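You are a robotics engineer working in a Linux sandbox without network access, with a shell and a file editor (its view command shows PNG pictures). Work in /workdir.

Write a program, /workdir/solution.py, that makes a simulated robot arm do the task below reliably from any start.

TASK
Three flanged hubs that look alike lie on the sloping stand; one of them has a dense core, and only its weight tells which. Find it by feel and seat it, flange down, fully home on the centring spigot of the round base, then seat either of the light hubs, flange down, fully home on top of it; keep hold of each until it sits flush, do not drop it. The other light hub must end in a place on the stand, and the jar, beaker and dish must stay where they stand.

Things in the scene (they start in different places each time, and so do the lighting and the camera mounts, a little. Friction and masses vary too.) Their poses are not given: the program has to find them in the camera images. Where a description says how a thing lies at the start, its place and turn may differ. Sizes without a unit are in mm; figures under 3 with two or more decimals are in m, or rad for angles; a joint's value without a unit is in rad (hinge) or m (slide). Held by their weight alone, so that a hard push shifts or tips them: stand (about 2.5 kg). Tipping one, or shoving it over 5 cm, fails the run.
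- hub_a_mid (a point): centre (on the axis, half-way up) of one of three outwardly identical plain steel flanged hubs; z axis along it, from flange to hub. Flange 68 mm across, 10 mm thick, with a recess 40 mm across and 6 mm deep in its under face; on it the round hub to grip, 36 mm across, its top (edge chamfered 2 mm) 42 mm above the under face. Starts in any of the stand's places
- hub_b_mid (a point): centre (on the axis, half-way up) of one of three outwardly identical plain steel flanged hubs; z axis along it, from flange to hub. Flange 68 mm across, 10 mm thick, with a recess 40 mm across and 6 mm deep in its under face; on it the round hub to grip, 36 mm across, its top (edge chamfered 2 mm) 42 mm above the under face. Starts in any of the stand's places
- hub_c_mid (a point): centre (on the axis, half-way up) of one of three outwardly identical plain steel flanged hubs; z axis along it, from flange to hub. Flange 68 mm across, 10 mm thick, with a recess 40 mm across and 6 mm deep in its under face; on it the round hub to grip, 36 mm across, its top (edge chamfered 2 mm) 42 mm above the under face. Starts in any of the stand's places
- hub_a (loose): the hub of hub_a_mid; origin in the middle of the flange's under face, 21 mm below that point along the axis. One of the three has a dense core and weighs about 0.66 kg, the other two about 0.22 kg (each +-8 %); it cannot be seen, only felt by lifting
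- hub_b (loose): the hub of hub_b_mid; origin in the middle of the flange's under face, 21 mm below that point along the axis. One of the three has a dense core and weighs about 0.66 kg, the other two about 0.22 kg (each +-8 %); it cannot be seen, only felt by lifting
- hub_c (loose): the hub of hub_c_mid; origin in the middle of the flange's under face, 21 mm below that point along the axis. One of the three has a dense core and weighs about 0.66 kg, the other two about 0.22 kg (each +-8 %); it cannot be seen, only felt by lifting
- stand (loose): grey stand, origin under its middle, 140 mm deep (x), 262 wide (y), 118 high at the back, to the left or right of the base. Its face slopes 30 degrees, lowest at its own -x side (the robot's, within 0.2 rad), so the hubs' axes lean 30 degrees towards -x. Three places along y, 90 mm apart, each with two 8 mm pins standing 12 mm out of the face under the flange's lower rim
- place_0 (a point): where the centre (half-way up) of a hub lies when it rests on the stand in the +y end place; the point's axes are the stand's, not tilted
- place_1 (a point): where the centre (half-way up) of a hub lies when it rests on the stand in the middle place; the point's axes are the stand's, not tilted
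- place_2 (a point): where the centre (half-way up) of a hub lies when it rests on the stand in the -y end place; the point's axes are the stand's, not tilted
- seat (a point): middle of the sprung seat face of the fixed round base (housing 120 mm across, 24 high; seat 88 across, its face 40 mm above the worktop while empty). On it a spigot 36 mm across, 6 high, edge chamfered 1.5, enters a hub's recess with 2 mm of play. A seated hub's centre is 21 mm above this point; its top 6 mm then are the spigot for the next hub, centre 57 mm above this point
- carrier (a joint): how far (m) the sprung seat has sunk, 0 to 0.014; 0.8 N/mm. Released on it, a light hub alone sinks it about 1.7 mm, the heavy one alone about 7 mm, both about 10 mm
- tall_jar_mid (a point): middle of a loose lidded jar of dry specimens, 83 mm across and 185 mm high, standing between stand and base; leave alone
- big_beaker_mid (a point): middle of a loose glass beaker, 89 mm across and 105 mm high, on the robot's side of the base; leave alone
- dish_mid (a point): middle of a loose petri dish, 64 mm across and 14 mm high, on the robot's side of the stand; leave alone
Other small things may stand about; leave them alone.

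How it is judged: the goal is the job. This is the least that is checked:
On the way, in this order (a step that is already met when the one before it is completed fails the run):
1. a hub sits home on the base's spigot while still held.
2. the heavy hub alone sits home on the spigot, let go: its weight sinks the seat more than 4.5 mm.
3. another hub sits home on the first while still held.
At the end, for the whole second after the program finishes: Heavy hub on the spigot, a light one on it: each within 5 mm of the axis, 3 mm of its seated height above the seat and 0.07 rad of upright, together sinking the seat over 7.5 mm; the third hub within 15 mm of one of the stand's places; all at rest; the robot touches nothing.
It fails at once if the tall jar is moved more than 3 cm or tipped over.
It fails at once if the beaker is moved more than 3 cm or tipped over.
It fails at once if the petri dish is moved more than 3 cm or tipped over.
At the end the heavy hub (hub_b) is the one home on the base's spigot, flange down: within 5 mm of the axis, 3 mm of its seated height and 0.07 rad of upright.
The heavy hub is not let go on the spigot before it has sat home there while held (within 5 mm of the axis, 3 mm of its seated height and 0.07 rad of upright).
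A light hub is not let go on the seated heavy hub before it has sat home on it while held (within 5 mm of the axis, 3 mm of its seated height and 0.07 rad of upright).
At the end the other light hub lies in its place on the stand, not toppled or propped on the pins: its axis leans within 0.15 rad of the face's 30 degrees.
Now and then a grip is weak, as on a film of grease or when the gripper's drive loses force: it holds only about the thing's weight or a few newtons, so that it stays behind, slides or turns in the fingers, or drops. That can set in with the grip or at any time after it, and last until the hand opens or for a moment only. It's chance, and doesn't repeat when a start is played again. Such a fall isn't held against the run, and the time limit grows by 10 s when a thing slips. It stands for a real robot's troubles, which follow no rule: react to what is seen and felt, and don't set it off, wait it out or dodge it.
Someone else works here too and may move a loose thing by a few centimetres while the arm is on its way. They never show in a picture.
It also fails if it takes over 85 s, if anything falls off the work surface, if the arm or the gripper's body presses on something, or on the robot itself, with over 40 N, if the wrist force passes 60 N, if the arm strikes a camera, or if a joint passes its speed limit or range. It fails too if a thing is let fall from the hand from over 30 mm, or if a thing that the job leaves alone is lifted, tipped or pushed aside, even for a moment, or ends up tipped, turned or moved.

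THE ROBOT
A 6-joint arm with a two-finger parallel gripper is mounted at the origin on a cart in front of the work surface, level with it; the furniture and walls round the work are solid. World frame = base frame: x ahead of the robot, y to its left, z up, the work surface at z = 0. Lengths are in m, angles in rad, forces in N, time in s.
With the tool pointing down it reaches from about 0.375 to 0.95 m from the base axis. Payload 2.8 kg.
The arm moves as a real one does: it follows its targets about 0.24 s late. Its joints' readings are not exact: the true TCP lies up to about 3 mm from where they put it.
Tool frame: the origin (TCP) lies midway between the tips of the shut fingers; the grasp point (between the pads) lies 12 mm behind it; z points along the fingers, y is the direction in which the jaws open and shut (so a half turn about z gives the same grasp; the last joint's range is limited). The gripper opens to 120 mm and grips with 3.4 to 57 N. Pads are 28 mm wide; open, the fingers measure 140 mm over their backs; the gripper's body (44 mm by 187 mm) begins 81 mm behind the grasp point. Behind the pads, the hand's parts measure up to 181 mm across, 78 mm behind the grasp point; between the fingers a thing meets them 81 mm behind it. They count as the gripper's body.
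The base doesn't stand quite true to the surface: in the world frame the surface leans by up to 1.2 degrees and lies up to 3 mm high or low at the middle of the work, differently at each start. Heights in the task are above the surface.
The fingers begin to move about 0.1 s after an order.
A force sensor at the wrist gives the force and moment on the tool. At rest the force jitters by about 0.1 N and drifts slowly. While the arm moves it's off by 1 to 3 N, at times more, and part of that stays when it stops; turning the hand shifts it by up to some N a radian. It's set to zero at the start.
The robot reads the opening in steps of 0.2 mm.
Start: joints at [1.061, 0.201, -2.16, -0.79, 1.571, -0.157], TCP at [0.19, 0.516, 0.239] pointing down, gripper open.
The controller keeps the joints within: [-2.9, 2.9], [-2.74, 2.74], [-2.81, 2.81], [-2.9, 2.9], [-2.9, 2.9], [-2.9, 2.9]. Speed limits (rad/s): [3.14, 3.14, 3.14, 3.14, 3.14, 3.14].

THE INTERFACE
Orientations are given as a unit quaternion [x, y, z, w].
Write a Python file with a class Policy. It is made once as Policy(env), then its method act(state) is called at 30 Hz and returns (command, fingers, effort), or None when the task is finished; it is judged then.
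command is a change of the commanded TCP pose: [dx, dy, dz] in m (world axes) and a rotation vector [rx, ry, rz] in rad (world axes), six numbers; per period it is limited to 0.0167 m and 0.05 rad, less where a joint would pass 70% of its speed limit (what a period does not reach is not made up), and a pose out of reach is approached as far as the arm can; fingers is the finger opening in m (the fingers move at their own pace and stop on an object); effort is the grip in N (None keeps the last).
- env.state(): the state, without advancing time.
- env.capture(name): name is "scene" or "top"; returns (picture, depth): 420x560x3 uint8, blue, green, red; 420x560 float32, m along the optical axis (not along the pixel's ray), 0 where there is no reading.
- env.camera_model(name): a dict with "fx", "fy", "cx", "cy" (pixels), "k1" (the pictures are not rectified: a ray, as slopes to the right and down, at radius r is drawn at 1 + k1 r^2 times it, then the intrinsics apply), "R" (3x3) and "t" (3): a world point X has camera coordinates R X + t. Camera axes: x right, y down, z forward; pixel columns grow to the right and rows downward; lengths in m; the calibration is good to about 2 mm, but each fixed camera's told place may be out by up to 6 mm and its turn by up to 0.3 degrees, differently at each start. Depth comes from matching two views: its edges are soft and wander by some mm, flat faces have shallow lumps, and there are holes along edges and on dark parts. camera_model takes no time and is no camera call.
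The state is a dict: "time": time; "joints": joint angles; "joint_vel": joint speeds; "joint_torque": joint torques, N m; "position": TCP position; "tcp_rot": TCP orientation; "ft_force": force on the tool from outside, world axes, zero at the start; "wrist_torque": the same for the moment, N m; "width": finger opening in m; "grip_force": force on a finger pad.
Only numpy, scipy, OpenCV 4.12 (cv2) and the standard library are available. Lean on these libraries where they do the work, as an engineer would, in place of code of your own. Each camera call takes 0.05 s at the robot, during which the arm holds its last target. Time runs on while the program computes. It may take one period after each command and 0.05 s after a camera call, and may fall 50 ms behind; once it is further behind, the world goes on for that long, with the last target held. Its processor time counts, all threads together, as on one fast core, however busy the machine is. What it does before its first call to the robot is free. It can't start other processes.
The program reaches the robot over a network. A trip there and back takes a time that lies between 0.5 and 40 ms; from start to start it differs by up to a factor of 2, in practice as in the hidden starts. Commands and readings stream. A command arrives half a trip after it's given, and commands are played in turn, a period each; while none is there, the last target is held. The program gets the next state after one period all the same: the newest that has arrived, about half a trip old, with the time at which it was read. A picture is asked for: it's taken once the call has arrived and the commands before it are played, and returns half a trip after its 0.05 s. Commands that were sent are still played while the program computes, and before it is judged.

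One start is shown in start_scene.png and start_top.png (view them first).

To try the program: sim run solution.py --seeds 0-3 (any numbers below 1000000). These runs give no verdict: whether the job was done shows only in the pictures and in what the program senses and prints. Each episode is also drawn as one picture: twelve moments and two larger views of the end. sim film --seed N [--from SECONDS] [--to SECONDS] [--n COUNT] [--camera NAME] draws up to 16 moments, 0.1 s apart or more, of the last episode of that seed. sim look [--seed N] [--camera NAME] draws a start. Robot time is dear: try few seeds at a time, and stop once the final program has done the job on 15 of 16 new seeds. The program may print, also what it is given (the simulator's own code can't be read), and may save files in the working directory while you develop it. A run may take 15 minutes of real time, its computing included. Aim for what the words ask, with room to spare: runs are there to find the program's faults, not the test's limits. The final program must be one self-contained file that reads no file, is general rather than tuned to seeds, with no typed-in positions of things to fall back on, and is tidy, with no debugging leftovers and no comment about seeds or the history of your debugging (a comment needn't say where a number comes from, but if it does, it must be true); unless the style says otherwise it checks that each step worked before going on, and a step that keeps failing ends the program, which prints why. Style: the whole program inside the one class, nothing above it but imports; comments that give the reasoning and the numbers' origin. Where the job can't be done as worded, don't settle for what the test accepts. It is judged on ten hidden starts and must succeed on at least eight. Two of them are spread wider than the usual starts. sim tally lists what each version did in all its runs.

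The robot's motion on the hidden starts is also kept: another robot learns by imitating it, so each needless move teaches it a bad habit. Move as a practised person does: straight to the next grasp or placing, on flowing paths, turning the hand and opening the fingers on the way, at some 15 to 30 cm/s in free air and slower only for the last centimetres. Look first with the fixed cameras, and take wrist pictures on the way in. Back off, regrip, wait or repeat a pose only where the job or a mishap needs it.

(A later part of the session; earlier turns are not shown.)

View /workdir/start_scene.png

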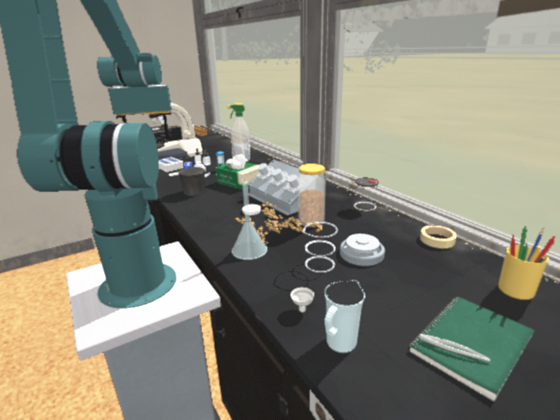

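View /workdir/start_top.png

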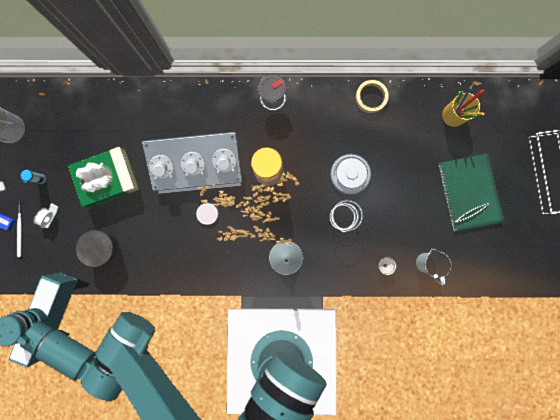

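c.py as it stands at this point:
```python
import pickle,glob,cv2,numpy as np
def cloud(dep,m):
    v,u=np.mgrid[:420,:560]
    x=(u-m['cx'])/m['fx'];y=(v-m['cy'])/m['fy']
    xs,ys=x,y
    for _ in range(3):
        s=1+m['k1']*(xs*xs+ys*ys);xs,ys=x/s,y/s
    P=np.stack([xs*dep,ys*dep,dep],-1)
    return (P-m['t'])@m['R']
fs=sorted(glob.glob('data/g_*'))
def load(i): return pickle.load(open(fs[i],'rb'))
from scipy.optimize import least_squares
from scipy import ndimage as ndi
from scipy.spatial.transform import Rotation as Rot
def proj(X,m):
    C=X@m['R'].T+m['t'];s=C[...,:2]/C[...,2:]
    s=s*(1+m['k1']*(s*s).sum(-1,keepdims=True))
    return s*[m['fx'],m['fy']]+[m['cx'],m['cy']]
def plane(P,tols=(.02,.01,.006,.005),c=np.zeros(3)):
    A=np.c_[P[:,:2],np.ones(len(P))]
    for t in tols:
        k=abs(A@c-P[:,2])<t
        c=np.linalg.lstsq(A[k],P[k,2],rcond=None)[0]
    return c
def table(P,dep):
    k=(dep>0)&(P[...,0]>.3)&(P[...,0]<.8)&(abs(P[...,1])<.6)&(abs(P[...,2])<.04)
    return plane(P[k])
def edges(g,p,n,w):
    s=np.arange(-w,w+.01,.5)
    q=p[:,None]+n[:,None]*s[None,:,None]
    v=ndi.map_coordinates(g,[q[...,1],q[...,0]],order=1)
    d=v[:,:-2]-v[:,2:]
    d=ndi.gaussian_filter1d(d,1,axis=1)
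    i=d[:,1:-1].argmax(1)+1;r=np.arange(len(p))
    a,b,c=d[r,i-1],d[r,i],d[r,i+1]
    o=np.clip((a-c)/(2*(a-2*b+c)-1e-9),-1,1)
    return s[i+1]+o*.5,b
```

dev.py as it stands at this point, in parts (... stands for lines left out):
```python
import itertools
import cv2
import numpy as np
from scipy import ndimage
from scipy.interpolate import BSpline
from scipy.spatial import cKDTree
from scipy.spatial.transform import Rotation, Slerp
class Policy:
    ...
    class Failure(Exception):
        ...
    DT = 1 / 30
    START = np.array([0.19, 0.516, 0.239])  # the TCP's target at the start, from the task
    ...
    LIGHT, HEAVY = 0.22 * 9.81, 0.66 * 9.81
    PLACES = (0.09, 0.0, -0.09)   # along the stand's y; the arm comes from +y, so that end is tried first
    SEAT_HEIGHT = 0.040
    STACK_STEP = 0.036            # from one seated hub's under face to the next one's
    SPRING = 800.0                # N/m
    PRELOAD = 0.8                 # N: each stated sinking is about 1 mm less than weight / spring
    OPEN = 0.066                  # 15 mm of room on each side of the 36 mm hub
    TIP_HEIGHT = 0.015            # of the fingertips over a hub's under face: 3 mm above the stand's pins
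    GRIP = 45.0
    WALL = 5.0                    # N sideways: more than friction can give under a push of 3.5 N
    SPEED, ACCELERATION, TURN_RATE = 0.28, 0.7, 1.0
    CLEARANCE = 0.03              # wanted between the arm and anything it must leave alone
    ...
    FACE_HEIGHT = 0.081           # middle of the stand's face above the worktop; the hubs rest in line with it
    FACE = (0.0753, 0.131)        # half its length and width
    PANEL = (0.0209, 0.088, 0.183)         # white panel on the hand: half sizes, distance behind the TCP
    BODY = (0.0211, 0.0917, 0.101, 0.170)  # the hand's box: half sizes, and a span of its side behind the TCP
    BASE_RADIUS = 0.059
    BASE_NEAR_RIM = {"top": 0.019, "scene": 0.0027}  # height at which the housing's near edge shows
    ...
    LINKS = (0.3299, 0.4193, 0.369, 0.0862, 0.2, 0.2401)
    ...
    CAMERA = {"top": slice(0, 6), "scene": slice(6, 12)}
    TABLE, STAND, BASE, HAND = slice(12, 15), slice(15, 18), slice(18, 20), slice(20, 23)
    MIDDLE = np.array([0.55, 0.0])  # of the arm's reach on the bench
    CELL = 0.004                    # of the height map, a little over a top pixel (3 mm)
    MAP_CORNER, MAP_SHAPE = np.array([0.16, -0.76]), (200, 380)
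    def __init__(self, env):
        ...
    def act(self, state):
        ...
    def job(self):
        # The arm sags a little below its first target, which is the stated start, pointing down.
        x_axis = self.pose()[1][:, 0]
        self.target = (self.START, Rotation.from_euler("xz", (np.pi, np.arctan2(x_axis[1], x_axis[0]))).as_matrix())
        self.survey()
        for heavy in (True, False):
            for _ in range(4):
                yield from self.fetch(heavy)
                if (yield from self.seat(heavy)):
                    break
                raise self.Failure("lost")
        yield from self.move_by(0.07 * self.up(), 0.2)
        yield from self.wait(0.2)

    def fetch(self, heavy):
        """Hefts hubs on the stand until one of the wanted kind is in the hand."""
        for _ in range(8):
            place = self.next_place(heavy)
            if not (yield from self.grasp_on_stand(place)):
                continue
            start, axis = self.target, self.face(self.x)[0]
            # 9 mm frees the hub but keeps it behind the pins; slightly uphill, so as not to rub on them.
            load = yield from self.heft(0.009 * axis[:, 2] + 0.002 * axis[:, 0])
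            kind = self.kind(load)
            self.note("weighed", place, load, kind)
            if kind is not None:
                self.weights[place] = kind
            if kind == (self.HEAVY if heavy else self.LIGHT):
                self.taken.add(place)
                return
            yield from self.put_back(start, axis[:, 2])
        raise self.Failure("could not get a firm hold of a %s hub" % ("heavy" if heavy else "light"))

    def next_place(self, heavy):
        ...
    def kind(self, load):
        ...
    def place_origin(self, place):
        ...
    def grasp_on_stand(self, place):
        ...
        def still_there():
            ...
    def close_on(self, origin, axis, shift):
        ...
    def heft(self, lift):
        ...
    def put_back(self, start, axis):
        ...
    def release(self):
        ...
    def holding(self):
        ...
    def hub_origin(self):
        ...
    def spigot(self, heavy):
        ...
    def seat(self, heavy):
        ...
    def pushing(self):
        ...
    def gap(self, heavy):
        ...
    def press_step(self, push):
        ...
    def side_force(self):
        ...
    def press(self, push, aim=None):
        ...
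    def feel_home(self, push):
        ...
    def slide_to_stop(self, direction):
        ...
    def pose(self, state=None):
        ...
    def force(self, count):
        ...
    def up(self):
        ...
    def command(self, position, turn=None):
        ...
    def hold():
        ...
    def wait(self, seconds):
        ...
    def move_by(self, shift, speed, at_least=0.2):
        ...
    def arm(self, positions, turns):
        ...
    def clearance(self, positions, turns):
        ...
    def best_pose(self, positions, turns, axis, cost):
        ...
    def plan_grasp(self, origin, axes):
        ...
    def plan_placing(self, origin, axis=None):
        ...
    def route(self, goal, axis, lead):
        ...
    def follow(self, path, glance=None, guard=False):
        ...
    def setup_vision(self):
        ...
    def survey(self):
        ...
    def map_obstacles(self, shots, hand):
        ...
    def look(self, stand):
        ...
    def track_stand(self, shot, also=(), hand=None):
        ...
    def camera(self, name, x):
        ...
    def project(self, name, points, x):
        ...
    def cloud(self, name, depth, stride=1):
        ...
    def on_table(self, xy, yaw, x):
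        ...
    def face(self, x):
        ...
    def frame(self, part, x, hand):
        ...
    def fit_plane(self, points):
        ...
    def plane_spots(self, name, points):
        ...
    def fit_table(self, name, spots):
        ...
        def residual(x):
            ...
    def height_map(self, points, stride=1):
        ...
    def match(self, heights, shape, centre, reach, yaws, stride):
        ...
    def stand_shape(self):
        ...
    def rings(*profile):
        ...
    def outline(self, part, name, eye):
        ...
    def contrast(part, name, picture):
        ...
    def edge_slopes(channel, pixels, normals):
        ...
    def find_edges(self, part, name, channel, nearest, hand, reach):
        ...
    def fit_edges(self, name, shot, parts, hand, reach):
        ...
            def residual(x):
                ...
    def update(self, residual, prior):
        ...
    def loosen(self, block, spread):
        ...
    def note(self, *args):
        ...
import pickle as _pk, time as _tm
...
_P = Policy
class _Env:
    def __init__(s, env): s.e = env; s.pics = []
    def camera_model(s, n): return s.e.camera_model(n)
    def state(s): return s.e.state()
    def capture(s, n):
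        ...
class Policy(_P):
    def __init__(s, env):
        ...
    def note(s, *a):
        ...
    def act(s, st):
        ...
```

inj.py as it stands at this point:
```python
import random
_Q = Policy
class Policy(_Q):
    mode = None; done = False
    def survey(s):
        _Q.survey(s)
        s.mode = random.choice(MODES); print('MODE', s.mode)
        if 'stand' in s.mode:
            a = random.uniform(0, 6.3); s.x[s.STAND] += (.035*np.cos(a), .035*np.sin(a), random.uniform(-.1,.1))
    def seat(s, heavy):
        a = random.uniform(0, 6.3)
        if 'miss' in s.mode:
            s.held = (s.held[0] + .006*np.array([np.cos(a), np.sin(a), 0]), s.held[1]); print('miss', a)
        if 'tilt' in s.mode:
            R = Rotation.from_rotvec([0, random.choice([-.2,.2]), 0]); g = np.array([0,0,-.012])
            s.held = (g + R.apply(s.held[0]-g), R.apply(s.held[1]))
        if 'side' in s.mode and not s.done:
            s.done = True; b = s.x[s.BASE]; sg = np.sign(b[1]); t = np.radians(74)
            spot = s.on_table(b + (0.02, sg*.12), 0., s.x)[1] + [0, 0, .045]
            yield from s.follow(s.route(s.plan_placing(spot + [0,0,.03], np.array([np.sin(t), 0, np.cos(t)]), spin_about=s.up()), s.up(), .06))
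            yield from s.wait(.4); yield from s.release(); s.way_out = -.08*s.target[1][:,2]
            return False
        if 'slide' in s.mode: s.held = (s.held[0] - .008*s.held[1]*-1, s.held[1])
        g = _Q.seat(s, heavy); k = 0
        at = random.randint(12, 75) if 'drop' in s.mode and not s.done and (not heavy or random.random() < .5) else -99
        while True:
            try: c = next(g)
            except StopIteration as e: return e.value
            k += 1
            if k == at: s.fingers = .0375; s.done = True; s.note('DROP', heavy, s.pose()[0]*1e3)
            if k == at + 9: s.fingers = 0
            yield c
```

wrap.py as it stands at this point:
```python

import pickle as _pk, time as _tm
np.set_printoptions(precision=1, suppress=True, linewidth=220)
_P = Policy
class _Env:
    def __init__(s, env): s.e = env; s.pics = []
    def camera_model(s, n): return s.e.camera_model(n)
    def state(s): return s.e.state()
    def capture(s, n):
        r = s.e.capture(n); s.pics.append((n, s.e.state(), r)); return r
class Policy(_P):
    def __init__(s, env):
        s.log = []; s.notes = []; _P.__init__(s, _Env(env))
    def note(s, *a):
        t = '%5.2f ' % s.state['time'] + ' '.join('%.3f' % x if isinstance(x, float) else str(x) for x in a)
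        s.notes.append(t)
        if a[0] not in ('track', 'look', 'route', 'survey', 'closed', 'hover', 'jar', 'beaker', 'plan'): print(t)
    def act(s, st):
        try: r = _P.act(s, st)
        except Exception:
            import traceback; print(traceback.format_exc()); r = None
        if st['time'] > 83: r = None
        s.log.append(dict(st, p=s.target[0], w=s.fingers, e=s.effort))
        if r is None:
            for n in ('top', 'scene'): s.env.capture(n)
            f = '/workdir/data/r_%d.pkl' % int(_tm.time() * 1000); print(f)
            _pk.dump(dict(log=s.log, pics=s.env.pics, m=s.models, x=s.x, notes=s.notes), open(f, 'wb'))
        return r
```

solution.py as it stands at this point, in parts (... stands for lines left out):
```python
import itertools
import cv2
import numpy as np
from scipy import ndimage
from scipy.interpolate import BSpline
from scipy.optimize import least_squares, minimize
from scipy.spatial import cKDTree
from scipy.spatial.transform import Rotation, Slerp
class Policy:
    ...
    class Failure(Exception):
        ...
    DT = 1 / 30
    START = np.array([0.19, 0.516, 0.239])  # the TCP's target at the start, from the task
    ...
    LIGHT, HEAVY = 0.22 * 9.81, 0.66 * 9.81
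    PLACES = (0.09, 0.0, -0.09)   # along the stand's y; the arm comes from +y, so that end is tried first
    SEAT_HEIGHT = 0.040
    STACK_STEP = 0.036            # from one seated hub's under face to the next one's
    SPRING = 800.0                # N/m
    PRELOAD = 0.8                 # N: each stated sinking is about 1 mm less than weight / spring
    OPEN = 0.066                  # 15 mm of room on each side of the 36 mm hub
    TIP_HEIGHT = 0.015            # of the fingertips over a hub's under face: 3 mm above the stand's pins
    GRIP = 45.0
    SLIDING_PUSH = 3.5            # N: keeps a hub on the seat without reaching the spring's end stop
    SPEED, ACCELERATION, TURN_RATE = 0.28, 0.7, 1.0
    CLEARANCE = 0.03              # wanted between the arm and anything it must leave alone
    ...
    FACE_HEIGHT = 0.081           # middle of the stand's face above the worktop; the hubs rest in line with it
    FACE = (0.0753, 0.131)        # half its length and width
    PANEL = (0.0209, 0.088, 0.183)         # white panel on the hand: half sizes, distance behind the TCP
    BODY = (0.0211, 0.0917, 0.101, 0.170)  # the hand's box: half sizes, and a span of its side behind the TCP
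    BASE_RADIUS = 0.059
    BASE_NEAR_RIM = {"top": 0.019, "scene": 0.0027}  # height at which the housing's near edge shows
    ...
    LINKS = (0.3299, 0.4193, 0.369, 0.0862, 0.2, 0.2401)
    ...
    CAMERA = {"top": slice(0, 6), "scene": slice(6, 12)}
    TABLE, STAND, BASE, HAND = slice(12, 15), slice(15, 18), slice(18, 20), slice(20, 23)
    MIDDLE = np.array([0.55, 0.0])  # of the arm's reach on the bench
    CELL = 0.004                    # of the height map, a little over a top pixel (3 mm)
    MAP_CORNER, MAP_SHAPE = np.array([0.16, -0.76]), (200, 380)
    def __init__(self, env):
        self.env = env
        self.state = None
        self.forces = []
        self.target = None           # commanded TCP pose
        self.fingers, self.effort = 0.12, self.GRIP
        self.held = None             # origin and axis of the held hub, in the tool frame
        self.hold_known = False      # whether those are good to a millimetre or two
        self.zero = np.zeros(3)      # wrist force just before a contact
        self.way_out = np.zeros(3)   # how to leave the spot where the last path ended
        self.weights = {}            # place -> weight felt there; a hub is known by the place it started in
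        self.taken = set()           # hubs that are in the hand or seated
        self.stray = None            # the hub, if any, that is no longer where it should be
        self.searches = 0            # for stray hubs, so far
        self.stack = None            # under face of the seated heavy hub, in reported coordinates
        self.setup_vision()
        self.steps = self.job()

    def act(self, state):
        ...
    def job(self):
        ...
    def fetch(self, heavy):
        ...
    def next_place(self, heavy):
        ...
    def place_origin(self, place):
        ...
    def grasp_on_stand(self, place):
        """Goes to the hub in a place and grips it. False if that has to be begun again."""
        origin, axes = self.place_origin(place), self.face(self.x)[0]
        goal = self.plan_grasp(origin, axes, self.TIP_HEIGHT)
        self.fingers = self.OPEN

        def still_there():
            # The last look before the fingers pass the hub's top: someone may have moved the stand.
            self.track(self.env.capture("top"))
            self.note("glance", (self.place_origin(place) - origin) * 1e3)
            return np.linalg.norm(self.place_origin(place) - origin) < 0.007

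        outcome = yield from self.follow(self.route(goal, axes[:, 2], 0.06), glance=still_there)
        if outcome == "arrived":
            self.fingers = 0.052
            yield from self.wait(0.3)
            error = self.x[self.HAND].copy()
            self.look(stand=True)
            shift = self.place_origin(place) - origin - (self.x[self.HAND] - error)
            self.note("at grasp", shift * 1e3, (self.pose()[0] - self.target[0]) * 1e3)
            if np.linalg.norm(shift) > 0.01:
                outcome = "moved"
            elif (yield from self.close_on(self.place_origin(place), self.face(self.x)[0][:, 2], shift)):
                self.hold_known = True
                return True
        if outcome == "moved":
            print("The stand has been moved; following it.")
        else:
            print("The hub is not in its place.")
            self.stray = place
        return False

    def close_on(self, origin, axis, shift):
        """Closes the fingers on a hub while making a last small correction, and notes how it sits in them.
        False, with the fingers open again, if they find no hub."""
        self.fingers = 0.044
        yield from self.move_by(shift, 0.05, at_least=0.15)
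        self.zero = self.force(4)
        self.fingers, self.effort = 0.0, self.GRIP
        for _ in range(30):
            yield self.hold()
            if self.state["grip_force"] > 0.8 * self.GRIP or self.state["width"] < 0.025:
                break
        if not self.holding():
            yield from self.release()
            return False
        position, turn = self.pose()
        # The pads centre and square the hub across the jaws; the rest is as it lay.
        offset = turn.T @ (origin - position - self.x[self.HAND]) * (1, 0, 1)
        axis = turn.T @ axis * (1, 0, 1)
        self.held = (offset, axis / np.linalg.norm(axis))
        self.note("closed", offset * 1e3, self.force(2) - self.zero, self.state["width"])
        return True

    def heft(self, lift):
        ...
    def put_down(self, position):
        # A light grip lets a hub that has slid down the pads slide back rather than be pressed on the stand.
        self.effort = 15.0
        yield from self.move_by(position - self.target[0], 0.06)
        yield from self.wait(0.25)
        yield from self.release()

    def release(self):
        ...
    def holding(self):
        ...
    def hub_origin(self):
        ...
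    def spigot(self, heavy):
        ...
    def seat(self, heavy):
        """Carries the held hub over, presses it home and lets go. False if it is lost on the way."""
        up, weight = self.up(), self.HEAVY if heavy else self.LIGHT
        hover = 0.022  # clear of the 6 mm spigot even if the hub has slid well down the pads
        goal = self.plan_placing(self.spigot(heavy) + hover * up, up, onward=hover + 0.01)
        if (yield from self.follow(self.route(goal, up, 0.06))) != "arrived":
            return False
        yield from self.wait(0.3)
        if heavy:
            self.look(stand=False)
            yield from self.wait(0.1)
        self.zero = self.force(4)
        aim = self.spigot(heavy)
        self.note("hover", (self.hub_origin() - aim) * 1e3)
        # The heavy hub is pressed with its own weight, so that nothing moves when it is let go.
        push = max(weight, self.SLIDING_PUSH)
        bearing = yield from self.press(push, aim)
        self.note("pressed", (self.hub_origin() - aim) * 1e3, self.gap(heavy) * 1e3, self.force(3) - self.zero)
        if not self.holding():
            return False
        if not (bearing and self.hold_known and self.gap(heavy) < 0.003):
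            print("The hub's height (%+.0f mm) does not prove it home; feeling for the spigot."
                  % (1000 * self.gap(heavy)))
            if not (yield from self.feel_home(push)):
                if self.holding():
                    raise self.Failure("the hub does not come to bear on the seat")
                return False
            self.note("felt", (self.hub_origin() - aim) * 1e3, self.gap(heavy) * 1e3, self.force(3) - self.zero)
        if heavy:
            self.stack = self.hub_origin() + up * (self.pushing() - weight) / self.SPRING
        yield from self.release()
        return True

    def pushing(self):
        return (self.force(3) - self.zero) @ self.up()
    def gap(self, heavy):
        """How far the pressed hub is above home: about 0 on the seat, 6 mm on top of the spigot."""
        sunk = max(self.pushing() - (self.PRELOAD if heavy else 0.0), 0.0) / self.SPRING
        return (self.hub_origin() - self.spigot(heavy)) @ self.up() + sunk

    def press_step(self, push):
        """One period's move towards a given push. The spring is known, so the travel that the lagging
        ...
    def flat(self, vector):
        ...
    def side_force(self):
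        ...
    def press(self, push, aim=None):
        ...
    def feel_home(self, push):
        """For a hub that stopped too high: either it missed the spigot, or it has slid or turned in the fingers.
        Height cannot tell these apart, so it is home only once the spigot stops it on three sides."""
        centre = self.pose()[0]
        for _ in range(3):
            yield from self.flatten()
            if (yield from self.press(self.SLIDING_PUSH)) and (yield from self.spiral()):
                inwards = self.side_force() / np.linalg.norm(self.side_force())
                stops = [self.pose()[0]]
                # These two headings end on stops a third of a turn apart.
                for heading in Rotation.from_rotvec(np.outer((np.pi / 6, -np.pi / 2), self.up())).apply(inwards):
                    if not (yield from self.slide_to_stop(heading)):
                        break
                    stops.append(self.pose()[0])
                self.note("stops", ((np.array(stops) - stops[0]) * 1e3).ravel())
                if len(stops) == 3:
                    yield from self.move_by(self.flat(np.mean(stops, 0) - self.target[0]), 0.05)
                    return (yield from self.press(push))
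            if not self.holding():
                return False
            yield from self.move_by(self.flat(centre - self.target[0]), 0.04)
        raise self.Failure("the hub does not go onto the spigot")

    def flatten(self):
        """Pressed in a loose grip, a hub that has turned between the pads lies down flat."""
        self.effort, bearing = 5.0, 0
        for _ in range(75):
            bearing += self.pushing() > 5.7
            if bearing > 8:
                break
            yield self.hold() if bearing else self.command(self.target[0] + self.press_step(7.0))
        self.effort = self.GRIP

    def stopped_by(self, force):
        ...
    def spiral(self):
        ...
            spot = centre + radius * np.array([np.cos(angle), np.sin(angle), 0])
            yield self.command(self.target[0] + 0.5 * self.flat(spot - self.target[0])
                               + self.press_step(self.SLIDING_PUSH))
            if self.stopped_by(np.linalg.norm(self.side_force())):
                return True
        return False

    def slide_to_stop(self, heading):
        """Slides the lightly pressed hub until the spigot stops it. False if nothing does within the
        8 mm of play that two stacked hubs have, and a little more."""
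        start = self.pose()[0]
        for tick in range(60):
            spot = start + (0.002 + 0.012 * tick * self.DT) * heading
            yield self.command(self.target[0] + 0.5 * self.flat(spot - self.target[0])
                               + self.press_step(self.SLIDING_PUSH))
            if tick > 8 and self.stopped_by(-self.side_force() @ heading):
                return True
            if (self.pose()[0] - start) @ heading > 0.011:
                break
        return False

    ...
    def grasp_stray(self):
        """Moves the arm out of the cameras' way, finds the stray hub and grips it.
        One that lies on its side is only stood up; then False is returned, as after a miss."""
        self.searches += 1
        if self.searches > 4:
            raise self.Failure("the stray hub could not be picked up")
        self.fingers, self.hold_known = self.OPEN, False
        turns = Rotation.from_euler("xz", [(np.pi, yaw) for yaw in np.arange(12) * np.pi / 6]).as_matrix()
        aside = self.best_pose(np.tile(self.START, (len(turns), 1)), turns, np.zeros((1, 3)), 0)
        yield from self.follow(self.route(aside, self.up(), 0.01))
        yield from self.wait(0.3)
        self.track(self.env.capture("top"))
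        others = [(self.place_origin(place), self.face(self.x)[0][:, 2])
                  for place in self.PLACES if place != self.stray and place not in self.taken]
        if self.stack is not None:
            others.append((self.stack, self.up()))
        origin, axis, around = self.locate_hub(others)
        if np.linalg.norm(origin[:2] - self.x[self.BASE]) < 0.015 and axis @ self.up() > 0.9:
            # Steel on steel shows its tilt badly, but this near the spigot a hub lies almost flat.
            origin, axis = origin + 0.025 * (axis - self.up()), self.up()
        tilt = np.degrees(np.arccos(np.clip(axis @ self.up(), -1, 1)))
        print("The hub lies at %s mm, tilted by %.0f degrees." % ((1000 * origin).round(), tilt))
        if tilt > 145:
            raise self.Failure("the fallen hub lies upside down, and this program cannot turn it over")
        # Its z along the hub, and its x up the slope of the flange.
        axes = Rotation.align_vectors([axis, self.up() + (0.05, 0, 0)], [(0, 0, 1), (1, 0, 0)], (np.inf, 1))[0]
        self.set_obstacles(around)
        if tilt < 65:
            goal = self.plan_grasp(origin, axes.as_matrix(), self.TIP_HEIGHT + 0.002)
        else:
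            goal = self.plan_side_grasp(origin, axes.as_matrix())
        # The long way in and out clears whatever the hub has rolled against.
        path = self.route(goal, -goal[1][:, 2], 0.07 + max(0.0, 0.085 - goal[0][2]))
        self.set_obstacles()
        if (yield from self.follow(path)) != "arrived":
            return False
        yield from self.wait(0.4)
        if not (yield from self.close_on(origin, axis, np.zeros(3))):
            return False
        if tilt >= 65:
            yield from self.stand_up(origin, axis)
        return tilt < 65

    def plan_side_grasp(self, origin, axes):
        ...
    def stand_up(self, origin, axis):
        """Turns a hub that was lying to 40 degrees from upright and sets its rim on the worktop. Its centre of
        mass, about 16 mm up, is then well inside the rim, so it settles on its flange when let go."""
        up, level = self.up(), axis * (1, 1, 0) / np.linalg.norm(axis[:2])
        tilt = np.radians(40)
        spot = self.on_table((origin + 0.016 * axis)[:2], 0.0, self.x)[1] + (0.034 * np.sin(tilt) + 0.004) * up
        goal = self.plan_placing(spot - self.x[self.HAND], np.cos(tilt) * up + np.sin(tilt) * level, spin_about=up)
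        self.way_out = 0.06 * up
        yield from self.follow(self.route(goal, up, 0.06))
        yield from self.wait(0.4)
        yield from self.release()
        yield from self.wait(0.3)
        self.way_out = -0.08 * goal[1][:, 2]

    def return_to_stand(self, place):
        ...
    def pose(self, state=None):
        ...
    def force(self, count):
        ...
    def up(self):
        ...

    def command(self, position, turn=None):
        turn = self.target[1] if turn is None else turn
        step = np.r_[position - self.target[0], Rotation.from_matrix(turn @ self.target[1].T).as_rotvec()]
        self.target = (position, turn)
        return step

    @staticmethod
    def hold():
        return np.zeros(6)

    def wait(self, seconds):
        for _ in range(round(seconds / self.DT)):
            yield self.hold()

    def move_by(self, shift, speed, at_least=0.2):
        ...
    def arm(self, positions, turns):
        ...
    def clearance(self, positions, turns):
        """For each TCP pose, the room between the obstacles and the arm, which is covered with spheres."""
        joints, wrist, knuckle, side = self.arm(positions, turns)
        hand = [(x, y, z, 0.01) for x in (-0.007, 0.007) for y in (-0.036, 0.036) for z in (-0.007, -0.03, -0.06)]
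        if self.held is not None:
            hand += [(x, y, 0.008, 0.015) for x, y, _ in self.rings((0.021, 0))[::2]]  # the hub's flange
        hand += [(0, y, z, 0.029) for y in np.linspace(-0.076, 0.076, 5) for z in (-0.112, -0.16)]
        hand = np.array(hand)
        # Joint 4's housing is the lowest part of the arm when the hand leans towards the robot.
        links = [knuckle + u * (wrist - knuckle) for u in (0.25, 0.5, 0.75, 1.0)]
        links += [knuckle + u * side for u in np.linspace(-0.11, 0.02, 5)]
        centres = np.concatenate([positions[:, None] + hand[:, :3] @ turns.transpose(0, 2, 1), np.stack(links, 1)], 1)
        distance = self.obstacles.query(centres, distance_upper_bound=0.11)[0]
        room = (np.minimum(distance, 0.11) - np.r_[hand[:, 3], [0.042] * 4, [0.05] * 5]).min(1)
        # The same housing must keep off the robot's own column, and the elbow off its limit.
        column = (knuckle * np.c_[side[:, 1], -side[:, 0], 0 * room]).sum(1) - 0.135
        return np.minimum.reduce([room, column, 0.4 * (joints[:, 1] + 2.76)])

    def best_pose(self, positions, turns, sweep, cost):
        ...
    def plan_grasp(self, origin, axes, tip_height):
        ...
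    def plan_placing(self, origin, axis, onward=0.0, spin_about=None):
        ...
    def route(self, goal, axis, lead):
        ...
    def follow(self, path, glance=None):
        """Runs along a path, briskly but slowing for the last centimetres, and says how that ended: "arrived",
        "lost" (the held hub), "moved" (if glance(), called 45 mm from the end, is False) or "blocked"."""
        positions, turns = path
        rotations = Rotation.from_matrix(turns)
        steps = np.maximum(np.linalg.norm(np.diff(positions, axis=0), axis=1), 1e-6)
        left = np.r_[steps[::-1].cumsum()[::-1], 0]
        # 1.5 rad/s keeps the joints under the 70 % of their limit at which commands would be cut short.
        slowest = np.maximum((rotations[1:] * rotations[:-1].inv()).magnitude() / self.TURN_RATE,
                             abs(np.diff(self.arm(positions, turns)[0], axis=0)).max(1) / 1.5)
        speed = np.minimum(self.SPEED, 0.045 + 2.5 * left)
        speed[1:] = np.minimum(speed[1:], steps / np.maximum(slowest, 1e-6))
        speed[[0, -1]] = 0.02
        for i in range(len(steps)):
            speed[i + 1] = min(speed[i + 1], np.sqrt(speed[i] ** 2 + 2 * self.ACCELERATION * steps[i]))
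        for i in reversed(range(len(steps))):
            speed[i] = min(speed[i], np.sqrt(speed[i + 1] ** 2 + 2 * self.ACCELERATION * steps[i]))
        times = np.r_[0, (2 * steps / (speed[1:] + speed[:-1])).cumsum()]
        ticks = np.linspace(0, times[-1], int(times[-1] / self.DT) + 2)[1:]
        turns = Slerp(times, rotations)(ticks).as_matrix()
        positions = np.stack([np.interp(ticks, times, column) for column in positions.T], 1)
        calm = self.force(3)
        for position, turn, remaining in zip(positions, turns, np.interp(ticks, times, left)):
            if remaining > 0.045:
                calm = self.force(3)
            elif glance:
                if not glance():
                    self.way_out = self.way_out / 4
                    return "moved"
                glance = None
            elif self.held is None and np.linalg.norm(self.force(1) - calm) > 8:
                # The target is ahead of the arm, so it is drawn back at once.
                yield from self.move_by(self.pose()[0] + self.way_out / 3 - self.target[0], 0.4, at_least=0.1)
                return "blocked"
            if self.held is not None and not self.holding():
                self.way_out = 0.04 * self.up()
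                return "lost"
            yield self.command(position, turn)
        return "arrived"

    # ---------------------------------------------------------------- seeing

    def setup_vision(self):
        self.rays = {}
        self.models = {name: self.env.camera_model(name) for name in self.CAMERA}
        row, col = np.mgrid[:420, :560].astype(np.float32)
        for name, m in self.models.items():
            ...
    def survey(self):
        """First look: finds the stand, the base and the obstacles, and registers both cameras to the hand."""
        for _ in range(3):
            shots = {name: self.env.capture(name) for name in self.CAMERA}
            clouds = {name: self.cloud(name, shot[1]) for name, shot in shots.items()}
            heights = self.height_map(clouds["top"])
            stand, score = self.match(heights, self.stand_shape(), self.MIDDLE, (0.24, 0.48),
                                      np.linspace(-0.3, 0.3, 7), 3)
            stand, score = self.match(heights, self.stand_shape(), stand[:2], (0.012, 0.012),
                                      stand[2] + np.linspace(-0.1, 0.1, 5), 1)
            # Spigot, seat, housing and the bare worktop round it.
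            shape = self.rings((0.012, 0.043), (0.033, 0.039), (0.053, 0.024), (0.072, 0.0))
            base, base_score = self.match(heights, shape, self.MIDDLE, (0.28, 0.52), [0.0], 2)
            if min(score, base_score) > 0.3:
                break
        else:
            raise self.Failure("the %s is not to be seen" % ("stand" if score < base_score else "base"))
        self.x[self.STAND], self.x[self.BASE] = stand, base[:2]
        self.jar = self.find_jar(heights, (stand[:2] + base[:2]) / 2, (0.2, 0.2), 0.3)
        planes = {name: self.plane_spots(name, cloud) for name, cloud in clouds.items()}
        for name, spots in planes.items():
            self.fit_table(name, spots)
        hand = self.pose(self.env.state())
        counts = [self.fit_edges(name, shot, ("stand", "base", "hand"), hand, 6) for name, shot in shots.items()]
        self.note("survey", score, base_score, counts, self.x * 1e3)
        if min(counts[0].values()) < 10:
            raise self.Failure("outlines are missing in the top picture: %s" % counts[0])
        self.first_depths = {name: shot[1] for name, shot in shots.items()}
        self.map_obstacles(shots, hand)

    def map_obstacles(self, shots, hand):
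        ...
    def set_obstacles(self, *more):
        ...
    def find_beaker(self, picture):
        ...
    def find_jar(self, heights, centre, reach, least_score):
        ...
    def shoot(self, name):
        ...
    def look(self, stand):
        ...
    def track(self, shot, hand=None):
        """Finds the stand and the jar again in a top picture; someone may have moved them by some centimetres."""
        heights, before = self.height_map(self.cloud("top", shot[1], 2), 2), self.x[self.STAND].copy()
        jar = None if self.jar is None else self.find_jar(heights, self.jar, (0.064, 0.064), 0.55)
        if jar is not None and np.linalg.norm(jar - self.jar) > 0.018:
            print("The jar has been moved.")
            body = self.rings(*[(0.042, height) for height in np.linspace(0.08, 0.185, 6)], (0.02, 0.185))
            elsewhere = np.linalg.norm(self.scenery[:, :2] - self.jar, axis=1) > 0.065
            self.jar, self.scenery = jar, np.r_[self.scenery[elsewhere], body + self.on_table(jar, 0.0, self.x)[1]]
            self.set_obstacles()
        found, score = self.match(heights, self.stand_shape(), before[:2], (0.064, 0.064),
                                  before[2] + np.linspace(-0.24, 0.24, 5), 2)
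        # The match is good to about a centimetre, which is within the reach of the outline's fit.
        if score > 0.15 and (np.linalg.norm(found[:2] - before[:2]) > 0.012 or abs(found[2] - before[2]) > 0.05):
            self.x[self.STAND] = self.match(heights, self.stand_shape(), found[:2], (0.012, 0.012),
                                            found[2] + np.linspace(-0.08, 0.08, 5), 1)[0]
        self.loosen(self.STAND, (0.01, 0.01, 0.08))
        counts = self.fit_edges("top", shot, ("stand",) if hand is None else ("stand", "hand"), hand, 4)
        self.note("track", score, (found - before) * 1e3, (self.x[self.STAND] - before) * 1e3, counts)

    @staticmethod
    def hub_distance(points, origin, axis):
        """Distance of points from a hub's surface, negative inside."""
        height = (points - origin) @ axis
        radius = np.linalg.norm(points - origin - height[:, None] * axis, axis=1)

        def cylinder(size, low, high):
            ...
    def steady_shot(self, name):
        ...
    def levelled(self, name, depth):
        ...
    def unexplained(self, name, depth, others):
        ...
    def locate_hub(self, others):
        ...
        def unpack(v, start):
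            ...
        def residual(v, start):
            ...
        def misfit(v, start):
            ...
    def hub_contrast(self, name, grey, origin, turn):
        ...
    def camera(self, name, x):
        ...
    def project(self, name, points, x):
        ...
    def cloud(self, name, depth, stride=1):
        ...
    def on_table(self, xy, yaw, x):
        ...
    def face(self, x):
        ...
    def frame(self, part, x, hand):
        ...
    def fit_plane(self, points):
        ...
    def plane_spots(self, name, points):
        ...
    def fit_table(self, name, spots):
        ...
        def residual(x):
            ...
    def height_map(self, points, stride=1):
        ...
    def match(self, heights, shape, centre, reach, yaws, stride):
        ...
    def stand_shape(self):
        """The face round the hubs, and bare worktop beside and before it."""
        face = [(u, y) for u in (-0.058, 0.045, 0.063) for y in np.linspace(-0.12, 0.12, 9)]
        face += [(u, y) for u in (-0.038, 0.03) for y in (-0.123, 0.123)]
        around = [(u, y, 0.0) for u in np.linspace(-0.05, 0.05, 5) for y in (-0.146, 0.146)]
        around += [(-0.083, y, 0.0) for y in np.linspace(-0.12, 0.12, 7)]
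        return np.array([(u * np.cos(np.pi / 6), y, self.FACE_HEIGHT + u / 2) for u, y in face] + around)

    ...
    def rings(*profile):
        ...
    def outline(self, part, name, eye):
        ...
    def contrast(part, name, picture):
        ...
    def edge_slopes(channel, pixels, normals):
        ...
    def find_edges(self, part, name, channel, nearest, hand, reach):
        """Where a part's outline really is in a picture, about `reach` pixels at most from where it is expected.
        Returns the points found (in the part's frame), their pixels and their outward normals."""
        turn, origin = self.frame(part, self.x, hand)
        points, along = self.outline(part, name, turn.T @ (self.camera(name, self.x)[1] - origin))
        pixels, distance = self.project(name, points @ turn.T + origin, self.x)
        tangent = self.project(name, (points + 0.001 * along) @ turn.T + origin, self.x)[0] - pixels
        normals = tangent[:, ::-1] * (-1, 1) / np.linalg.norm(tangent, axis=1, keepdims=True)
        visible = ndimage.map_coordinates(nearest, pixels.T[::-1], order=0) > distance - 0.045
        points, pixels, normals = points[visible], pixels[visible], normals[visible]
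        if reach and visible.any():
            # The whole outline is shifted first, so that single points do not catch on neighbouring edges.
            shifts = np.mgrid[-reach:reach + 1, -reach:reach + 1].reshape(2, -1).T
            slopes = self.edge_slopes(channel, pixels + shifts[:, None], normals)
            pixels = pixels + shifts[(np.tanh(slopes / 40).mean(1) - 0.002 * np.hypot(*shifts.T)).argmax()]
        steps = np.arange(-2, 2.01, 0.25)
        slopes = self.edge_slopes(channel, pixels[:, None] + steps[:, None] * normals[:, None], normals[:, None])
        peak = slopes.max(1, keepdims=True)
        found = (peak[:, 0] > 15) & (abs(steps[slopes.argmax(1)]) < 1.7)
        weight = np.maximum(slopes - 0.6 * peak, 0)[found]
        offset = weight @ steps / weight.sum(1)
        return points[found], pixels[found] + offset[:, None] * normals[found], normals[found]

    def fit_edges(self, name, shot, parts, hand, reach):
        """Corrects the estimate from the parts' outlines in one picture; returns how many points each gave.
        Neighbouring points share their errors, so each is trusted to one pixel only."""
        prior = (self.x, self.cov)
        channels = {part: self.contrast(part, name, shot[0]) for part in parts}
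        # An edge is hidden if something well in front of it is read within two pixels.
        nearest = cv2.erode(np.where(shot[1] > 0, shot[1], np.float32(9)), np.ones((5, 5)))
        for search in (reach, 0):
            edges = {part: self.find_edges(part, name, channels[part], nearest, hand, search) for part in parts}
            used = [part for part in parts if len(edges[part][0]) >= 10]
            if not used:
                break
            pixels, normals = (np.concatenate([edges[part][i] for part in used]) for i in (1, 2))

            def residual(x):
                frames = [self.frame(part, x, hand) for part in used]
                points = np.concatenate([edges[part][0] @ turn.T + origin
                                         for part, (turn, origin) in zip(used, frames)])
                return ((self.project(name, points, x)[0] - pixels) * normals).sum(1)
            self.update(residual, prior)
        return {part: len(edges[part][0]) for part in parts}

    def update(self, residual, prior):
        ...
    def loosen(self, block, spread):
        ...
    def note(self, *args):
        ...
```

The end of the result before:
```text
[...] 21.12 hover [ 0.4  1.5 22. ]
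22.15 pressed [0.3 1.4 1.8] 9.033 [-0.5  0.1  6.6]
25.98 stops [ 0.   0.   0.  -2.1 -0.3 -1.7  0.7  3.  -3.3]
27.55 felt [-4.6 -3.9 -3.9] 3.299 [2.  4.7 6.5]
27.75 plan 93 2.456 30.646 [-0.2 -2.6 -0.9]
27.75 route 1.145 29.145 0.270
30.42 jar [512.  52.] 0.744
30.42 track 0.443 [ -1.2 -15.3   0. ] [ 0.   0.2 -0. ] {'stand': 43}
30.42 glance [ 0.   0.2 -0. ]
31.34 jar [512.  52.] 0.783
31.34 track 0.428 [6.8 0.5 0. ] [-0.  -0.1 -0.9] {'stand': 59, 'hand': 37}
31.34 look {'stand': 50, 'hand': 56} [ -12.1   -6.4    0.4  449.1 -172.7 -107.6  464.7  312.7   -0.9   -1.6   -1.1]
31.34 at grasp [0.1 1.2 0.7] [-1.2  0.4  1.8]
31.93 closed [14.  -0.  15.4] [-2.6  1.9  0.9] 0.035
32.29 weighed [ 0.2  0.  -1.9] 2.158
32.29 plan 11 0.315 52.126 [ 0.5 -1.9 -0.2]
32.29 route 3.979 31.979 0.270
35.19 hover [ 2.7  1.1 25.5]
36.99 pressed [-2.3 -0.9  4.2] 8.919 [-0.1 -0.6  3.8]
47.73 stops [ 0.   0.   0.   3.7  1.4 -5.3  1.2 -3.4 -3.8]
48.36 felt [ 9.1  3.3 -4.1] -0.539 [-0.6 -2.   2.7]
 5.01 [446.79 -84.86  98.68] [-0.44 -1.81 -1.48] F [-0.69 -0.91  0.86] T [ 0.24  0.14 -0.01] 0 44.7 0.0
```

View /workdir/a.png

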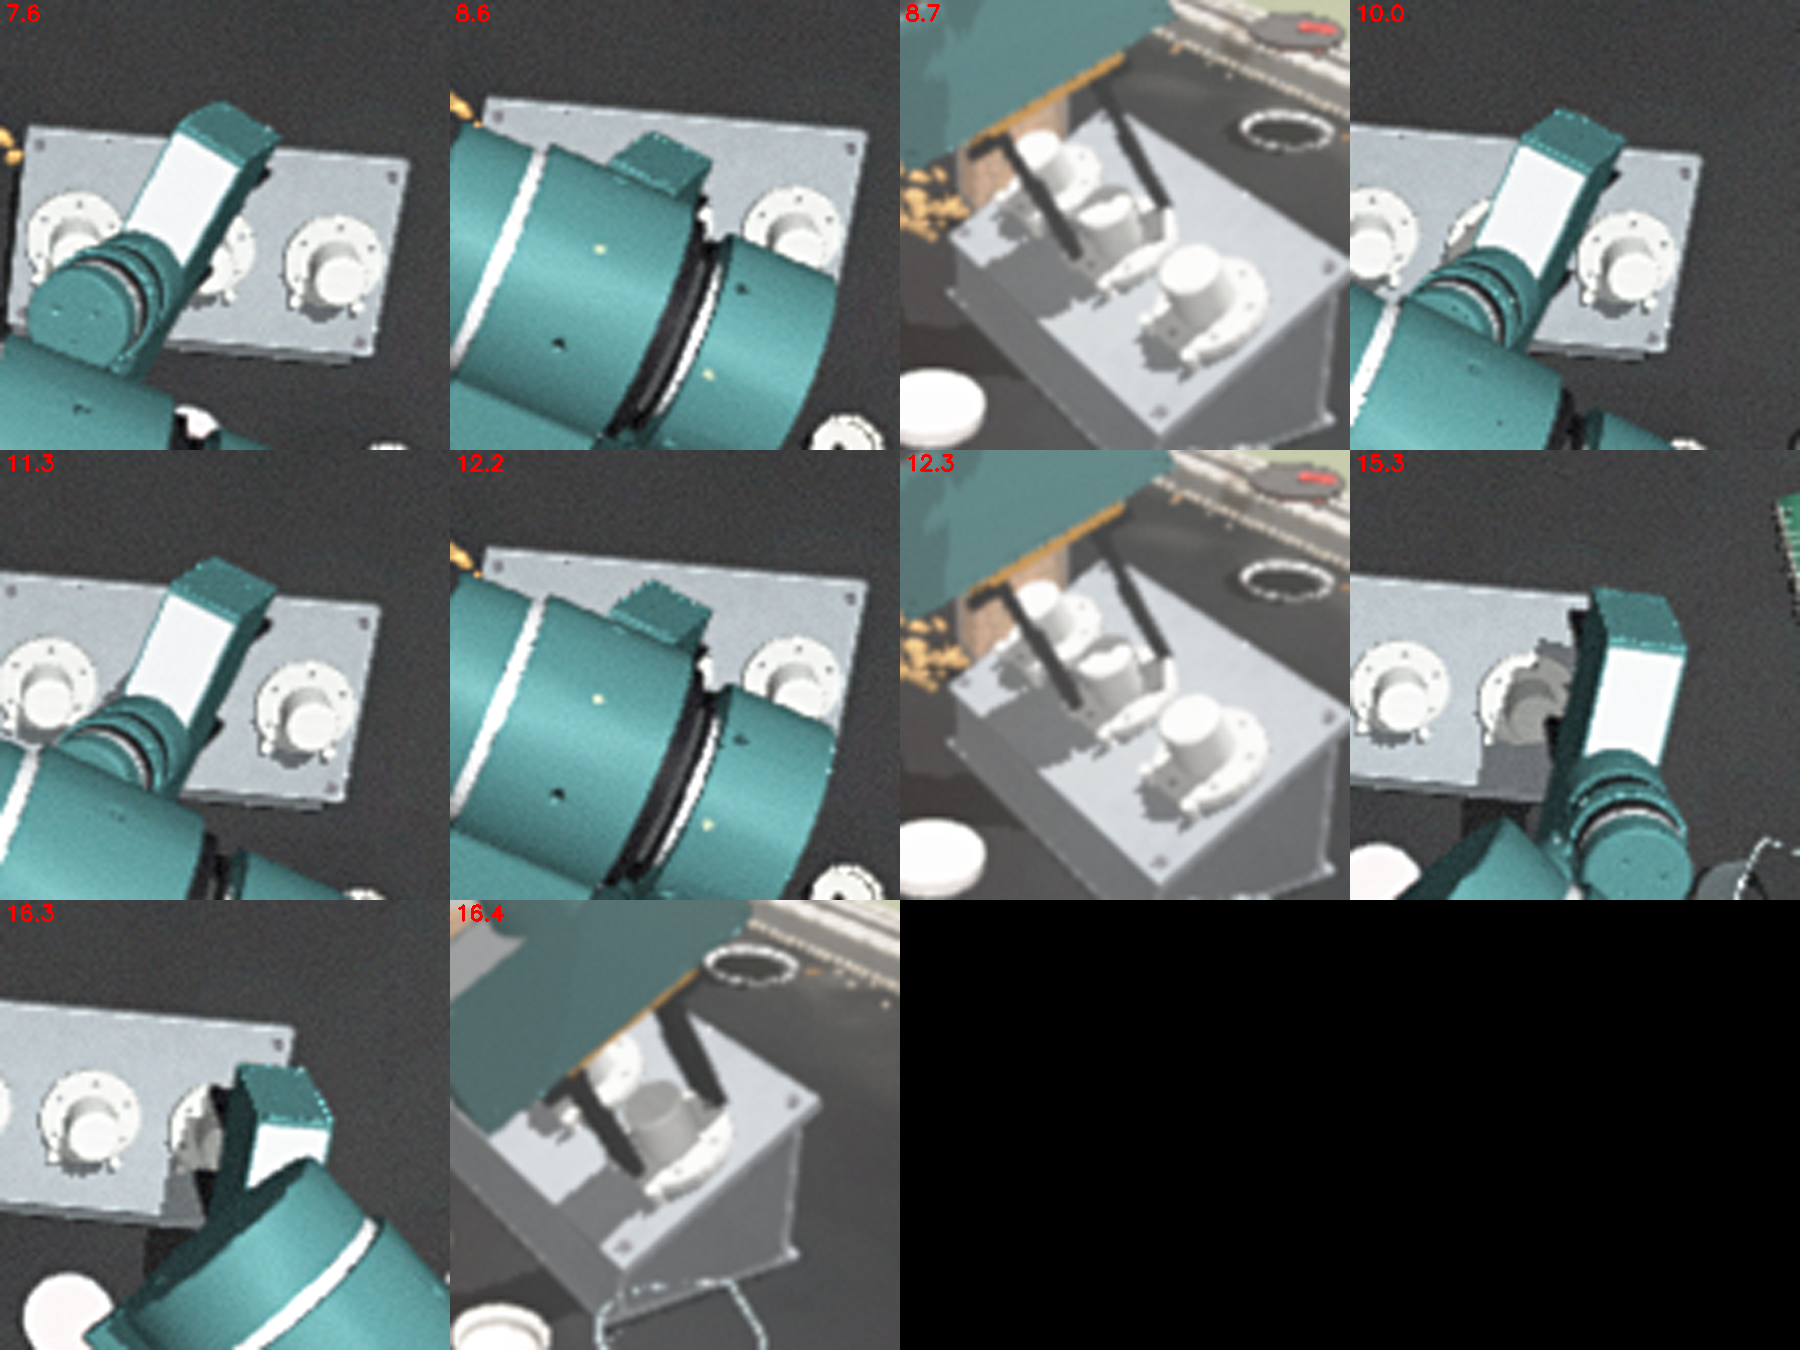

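```bash
cd /workdir; python3 - <<'E'
s=open('solution.py').read()
def rep(a,b,new):
    global s
    i=s.index(a);j=s.index(b,i);s=s[:i]+new+s[j:]
def sub(a,b):
    global s
    assert a in s,a
    s=s.replace(a,b)
rep("        centre = self.pose()[0]\n        for _ in range(3):","    def flatten(",'''        for _ in range(4):
            centre, captive = self.pose()[0], False
            if (yield from self.press(self.SLIDING_PUSH)) and (yield from self.spiral()):
                inwards = self.side_force() / np.linalg.norm(self.side_force())
                stops = [self.pose()[0]]
                # These two headings end on stops a third of a turn apart.
                for heading in Rotation.from_rotvec(np.outer((np.pi / 6, -np.pi / 2), self.up())).apply(inwards):
                    # Two stacked hubs have 8 mm of play between them.
                    if (yield from self.slide_to_stop(heading, 0.011)):
                        stops.append(self.pose()[0])
                        continue
                    # A tilted hub's recess is open on its high side; its low side still finds the spigot.
                    if (yield from self.slide_to_stop(-heading, 0.022)):
                        centre = self.pose()[0]
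                    break
                else:
                    centre, captive = np.mean(stops, 0), True
                self.note("stops", ((np.array(stops) - stops[0]) * 1e3).ravel())
            if not self.holding():
                return False
            yield from self.move_by(self.flat(centre - self.target[0]), 0.05)
            yield from self.flatten()
            if captive and (yield from self.press(push)):
                return True
        raise self.Failure("the hub does not go onto the spigot")

''')
sub('''            if not (yield from self.feel_home(push)):
                if self.holding():
                    raise self.Failure("the hub does not come to bear on the seat")
''','''            if not (yield from self.feel_home(push)):
''')
rep("    def slide_to_stop(","            spot = start",'''    def slide_to_stop(self, heading, reach):
        """Slides the lightly pressed hub until the spigot stops it. False if nothing does within reach."""
        start = self.pose()[0]
        for tick in range(int((reach + 0.012) / 0.015 / self.DT)):
''')
sub("(0.002 + 0.012 * tick * self.DT)","(0.002 + 0.015 * tick * self.DT)")
sub("@ heading > 0.011:","@ heading > reach:")
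sub('''/ self.SPRING
        yield from self.release()
        return True''','''/ self.SPRING
        # Easing the grip first lets the hub settle flush while it is still held.
        self.effort = 4.0
        yield from self.wait(0.15)
        yield from self.release()
        return True''')
# settle inside follow
rep("        calm = self.force(3)\n        for position","    # ---------------------------------------------------------------- seeing",'''        # The last pose is repeated for 0.3 s, until the lagging arm has caught up.
        schedule = list(zip(positions, turns, np.interp(ticks, times, left)))
        calm = self.force(3)
        for position, turn, remaining in schedule + schedule[-1:] * 9:
            if remaining > 0.045:
                calm = self.force(3)
            elif glance:
                if not glance():
                    self.way_out = self.way_out / 4
                    return "moved"
                glance, self.fingers = None, self.OPEN
            elif self.held is None and np.linalg.norm(self.force(1) - calm) > 8:
                # The target is ahead of the arm, so it is drawn back at once.
                yield from self.move_by(self.pose()[0] + self.way_out / 3 - self.target[0], 0.4, at_least=0.1)
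                return "blocked"
            if self.held is not None and not self.holding():
                self.way_out = 0.04 * self.up()
                return "lost"
            yield self.command(position, turn)
        # Commands are relative, and what the controller cut short it never makes up.
        for _ in range(15):
            position, turn = self.pose()
            if (np.linalg.norm(position - self.target[0]) < 0.006
                    and Rotation.from_matrix(turn @ self.target[1].T).magnitude() < 0.03):
                return "arrived"
            yield self.hold()
        if self.resyncs >= 2:
            raise self.Failure("the arm does not follow its commands")
        self.resyncs += 1
        goal, self.target = self.target, self.pose()
        share = np.linspace(0, 1, 20)
        turns = Slerp((0, 1), Rotation.from_matrix([self.target[1], goal[1]]))(share).as_matrix()
        return (yield from self.follow((np.linspace(self.target[0], goal[0], len(share)), turns)))

''')
sub("                glance, self.fingers = None, self.OPEN\n","                glance = None\n")
sub('''        self.searches = 0            # for stray hubs, so far
''','''        self.searches = 0            # for stray hubs, so far
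        self.resyncs = 0             # times that the arm was not where it had been sent
''')
sub('''            self.fingers = 0.052
            yield from self.wait(0.3)
''','''            self.fingers = 0.052
            yield self.hold()
''')
sub('''            return False
        yield from self.wait(0.3)
        if heavy:''','''            return False
        if heavy:''')
sub('''0.01))
        yield from self.wait(0.3)
''','''0.01))
''')
sub('''            return False
        yield from self.wait(0.4)
''','''            return False
''')
sub('''        yield from self.wait(0.4)
        yield from self.release()''','''        yield from self.release()''')
sub('''                outcome = "moved"
            elif''','''                outcome, self.fingers = "moved", self.OPEN
            elif''')
sub('''        return np.minimum.reduce([room, column, 0.4''','''        return np.minimum.reduce([room, column, knuckle[:, 2] - 0.06, 0.4''')
sub("must keep off the robot's own column, and the elbow off its limit.","must keep off the robot's own column and the worktop, and the elbow off its limit.")
rep("        found, score = self.match(heights, self.stand_shape(), before","    @staticmethod\n    def hub_distance",'''        parts = ("stand",) if hand is None else ("stand", "hand")
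        self.loosen(self.STAND, (0.01, 0.01, 0.08))
        prior = (self.x, self.cov)
        found, visible = self.fit_edges("top", shot, parts, hand, 3)["stand"]
        self.note("track", found, visible, (self.x[self.STAND] - before) * 1e3)
        if found >= 0.88 * visible:
            return
        # Part of the outline is missing, so it is sought further off. With the arm in the way that
        # search can err; it is believed only if it explains clearly more of the outline.
        stayed, (self.x, self.cov) = (self.x, self.cov), (prior[0].copy(), prior[1])
        self.x[self.STAND] = self.find_stand(heights, before[:2], (0.072, 0.072), before[2])[0]
        other = self.fit_edges("top", shot, parts, hand, 5)["stand"]
        self.note("track2", other, (self.x[self.STAND] - before) * 1e3)
        if other[0] < found + 6:
            self.x, self.cov = stayed

    def find_stand(self, heights, centre, reach, yaw):
        """The stand's (x, y, yaw) to about a centimetre, and the match's score."""
        shape = self.stand_shape()
        rough = self.match(heights, shape, centre, reach, yaw + np.linspace(-0.3, 0.3, 7), 3)[0]
        return self.match(heights, shape, rough[:2], (0.012, 0.016), rough[2] + np.linspace(-0.1, 0.1, 5), 1)

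''')
rep("            stand, score = self.match(heights, self.stand_shape(), self.MIDDLE","            # Spigot, seat","            stand, score = self.find_stand(heights, self.MIDDLE, (0.24, 0.48), 0.0)\n")
sub("face += [(u, y) for u in (-0.038, 0.03) for y in (-0.123, 0.123)]","face += [(u, y) for u in (-0.06, -0.038, 0.03, 0.045, 0.063) for y in (-0.124, 0.124)]")
sub("for y in (-0.146, 0.146)]","for y in (-0.142, 0.142)]")
sub("if min(counts[0].values()) < 10:","if min(found for found, _ in counts[0].values()) < 10:")
sub("return points[found], pixels[found] + offset[:, None] * normals[found], normals[found]","return points[found], pixels[found] + offset[:, None] * normals[found], normals[found], len(points)")
sub("Returns the points found (in the part's frame), their pixels and their outward normals.","Returns the points found (in the part's frame), their pixels, their normals, and how many were in view.")
sub("return {part: len(edges[part][0]) for part in parts}","return {part: (len(edges[part][0]), edges[part][3]) for part in parts}")
sub("""in one picture; returns how many points each gave.
        Neighbouring""","""in one picture; returns, for each, how many points were
        found and how many were in view. Neighbouring""")
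open('solution.py','w').write(s)
t=open('inj.py').read()
i=t.index("        if 'side' in");j=t.index("        if 'slide'")
t=t[:i]+"""        if 'side' in s.mode and not s.done and not heavy:
            s.done = True; F = s.face(s.x)[0]
            yield from s.move_by(F @ [0,0,.02], .1); yield from s.move_by(F @ [-.075,0,0], .15)
            yield from s.wait(.3); yield from s.release(); s.way_out = .05*s.up()
            return False
"""+t[j:]
open('inj.py','w').write(t)
E
sed -i "s/('track', 'look'/('track', 'crowd', 'look'/" wrap.py
cat > t4.py <<'E'
from c import *
import time
np.set_printoptions(precision=1,suppress=True,linewidth=220)
exec(open('solution.py').read())
class Env:
    def __init__(s,d):s.d=d
    def camera_model(s,n):return s.d['m'][n]
rng=np.random.default_rng(0);E0=[];E1=[];tt=[]
for f in sorted(glob.glob('data/r_*')):
    d=pickle.load(open(f,'rb'));p=Policy(Env(d));c0=p.cov*1e-3
    for n,st,sh in d['pics'][2:-2]:
        if n!='top' or np.linalg.norm(st['position'][:2]-d['x'][15:17])>.2:continue
        for E,amp in((E0,0),(E1,1)):
            p.x=d['x'].copy();p.cov=c0.copy();a=rng.uniform(0,6.3);r=rng.uniform(.015,.05)
            p.x[15:18]+=amp*np.array([r*np.cos(a),r*np.sin(a),rng.uniform(-.15,.15)]);t=time.process_time();p.track(sh);tt.append(time.process_time()-t)
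            e=p.x[15:18]-d['x'][15:18];E.append(np.hypot(*e[:2])+abs(e[2])*.09)
            if E[-1]>.003:print(f,amp,st['time'],e*1e3)
for E in(E0,E1):print(len(E),np.percentile(E,[50,90,99,100])*1e3)
print(np.median(tt[::2]),np.median(tt[1::2]))
E
OMP_NUM_THREADS=1 python3 t4.py
```

```text
data/r_1799223710515.pkl 1 20.7833 [13.2 -1.7  3.7]
data/r_1799225583896.pkl 1 15.25 [  3.  -23.7  -5.8]
data/r_1799226744831.pkl 1 12.1917 [ -2.5 -22.7  -2. ]
175 [0.2 0.4 0.9 1.2]
175 [ 0.2  0.5 16.1 24.4]
0.04497827600000193 0.06953489300000015
```

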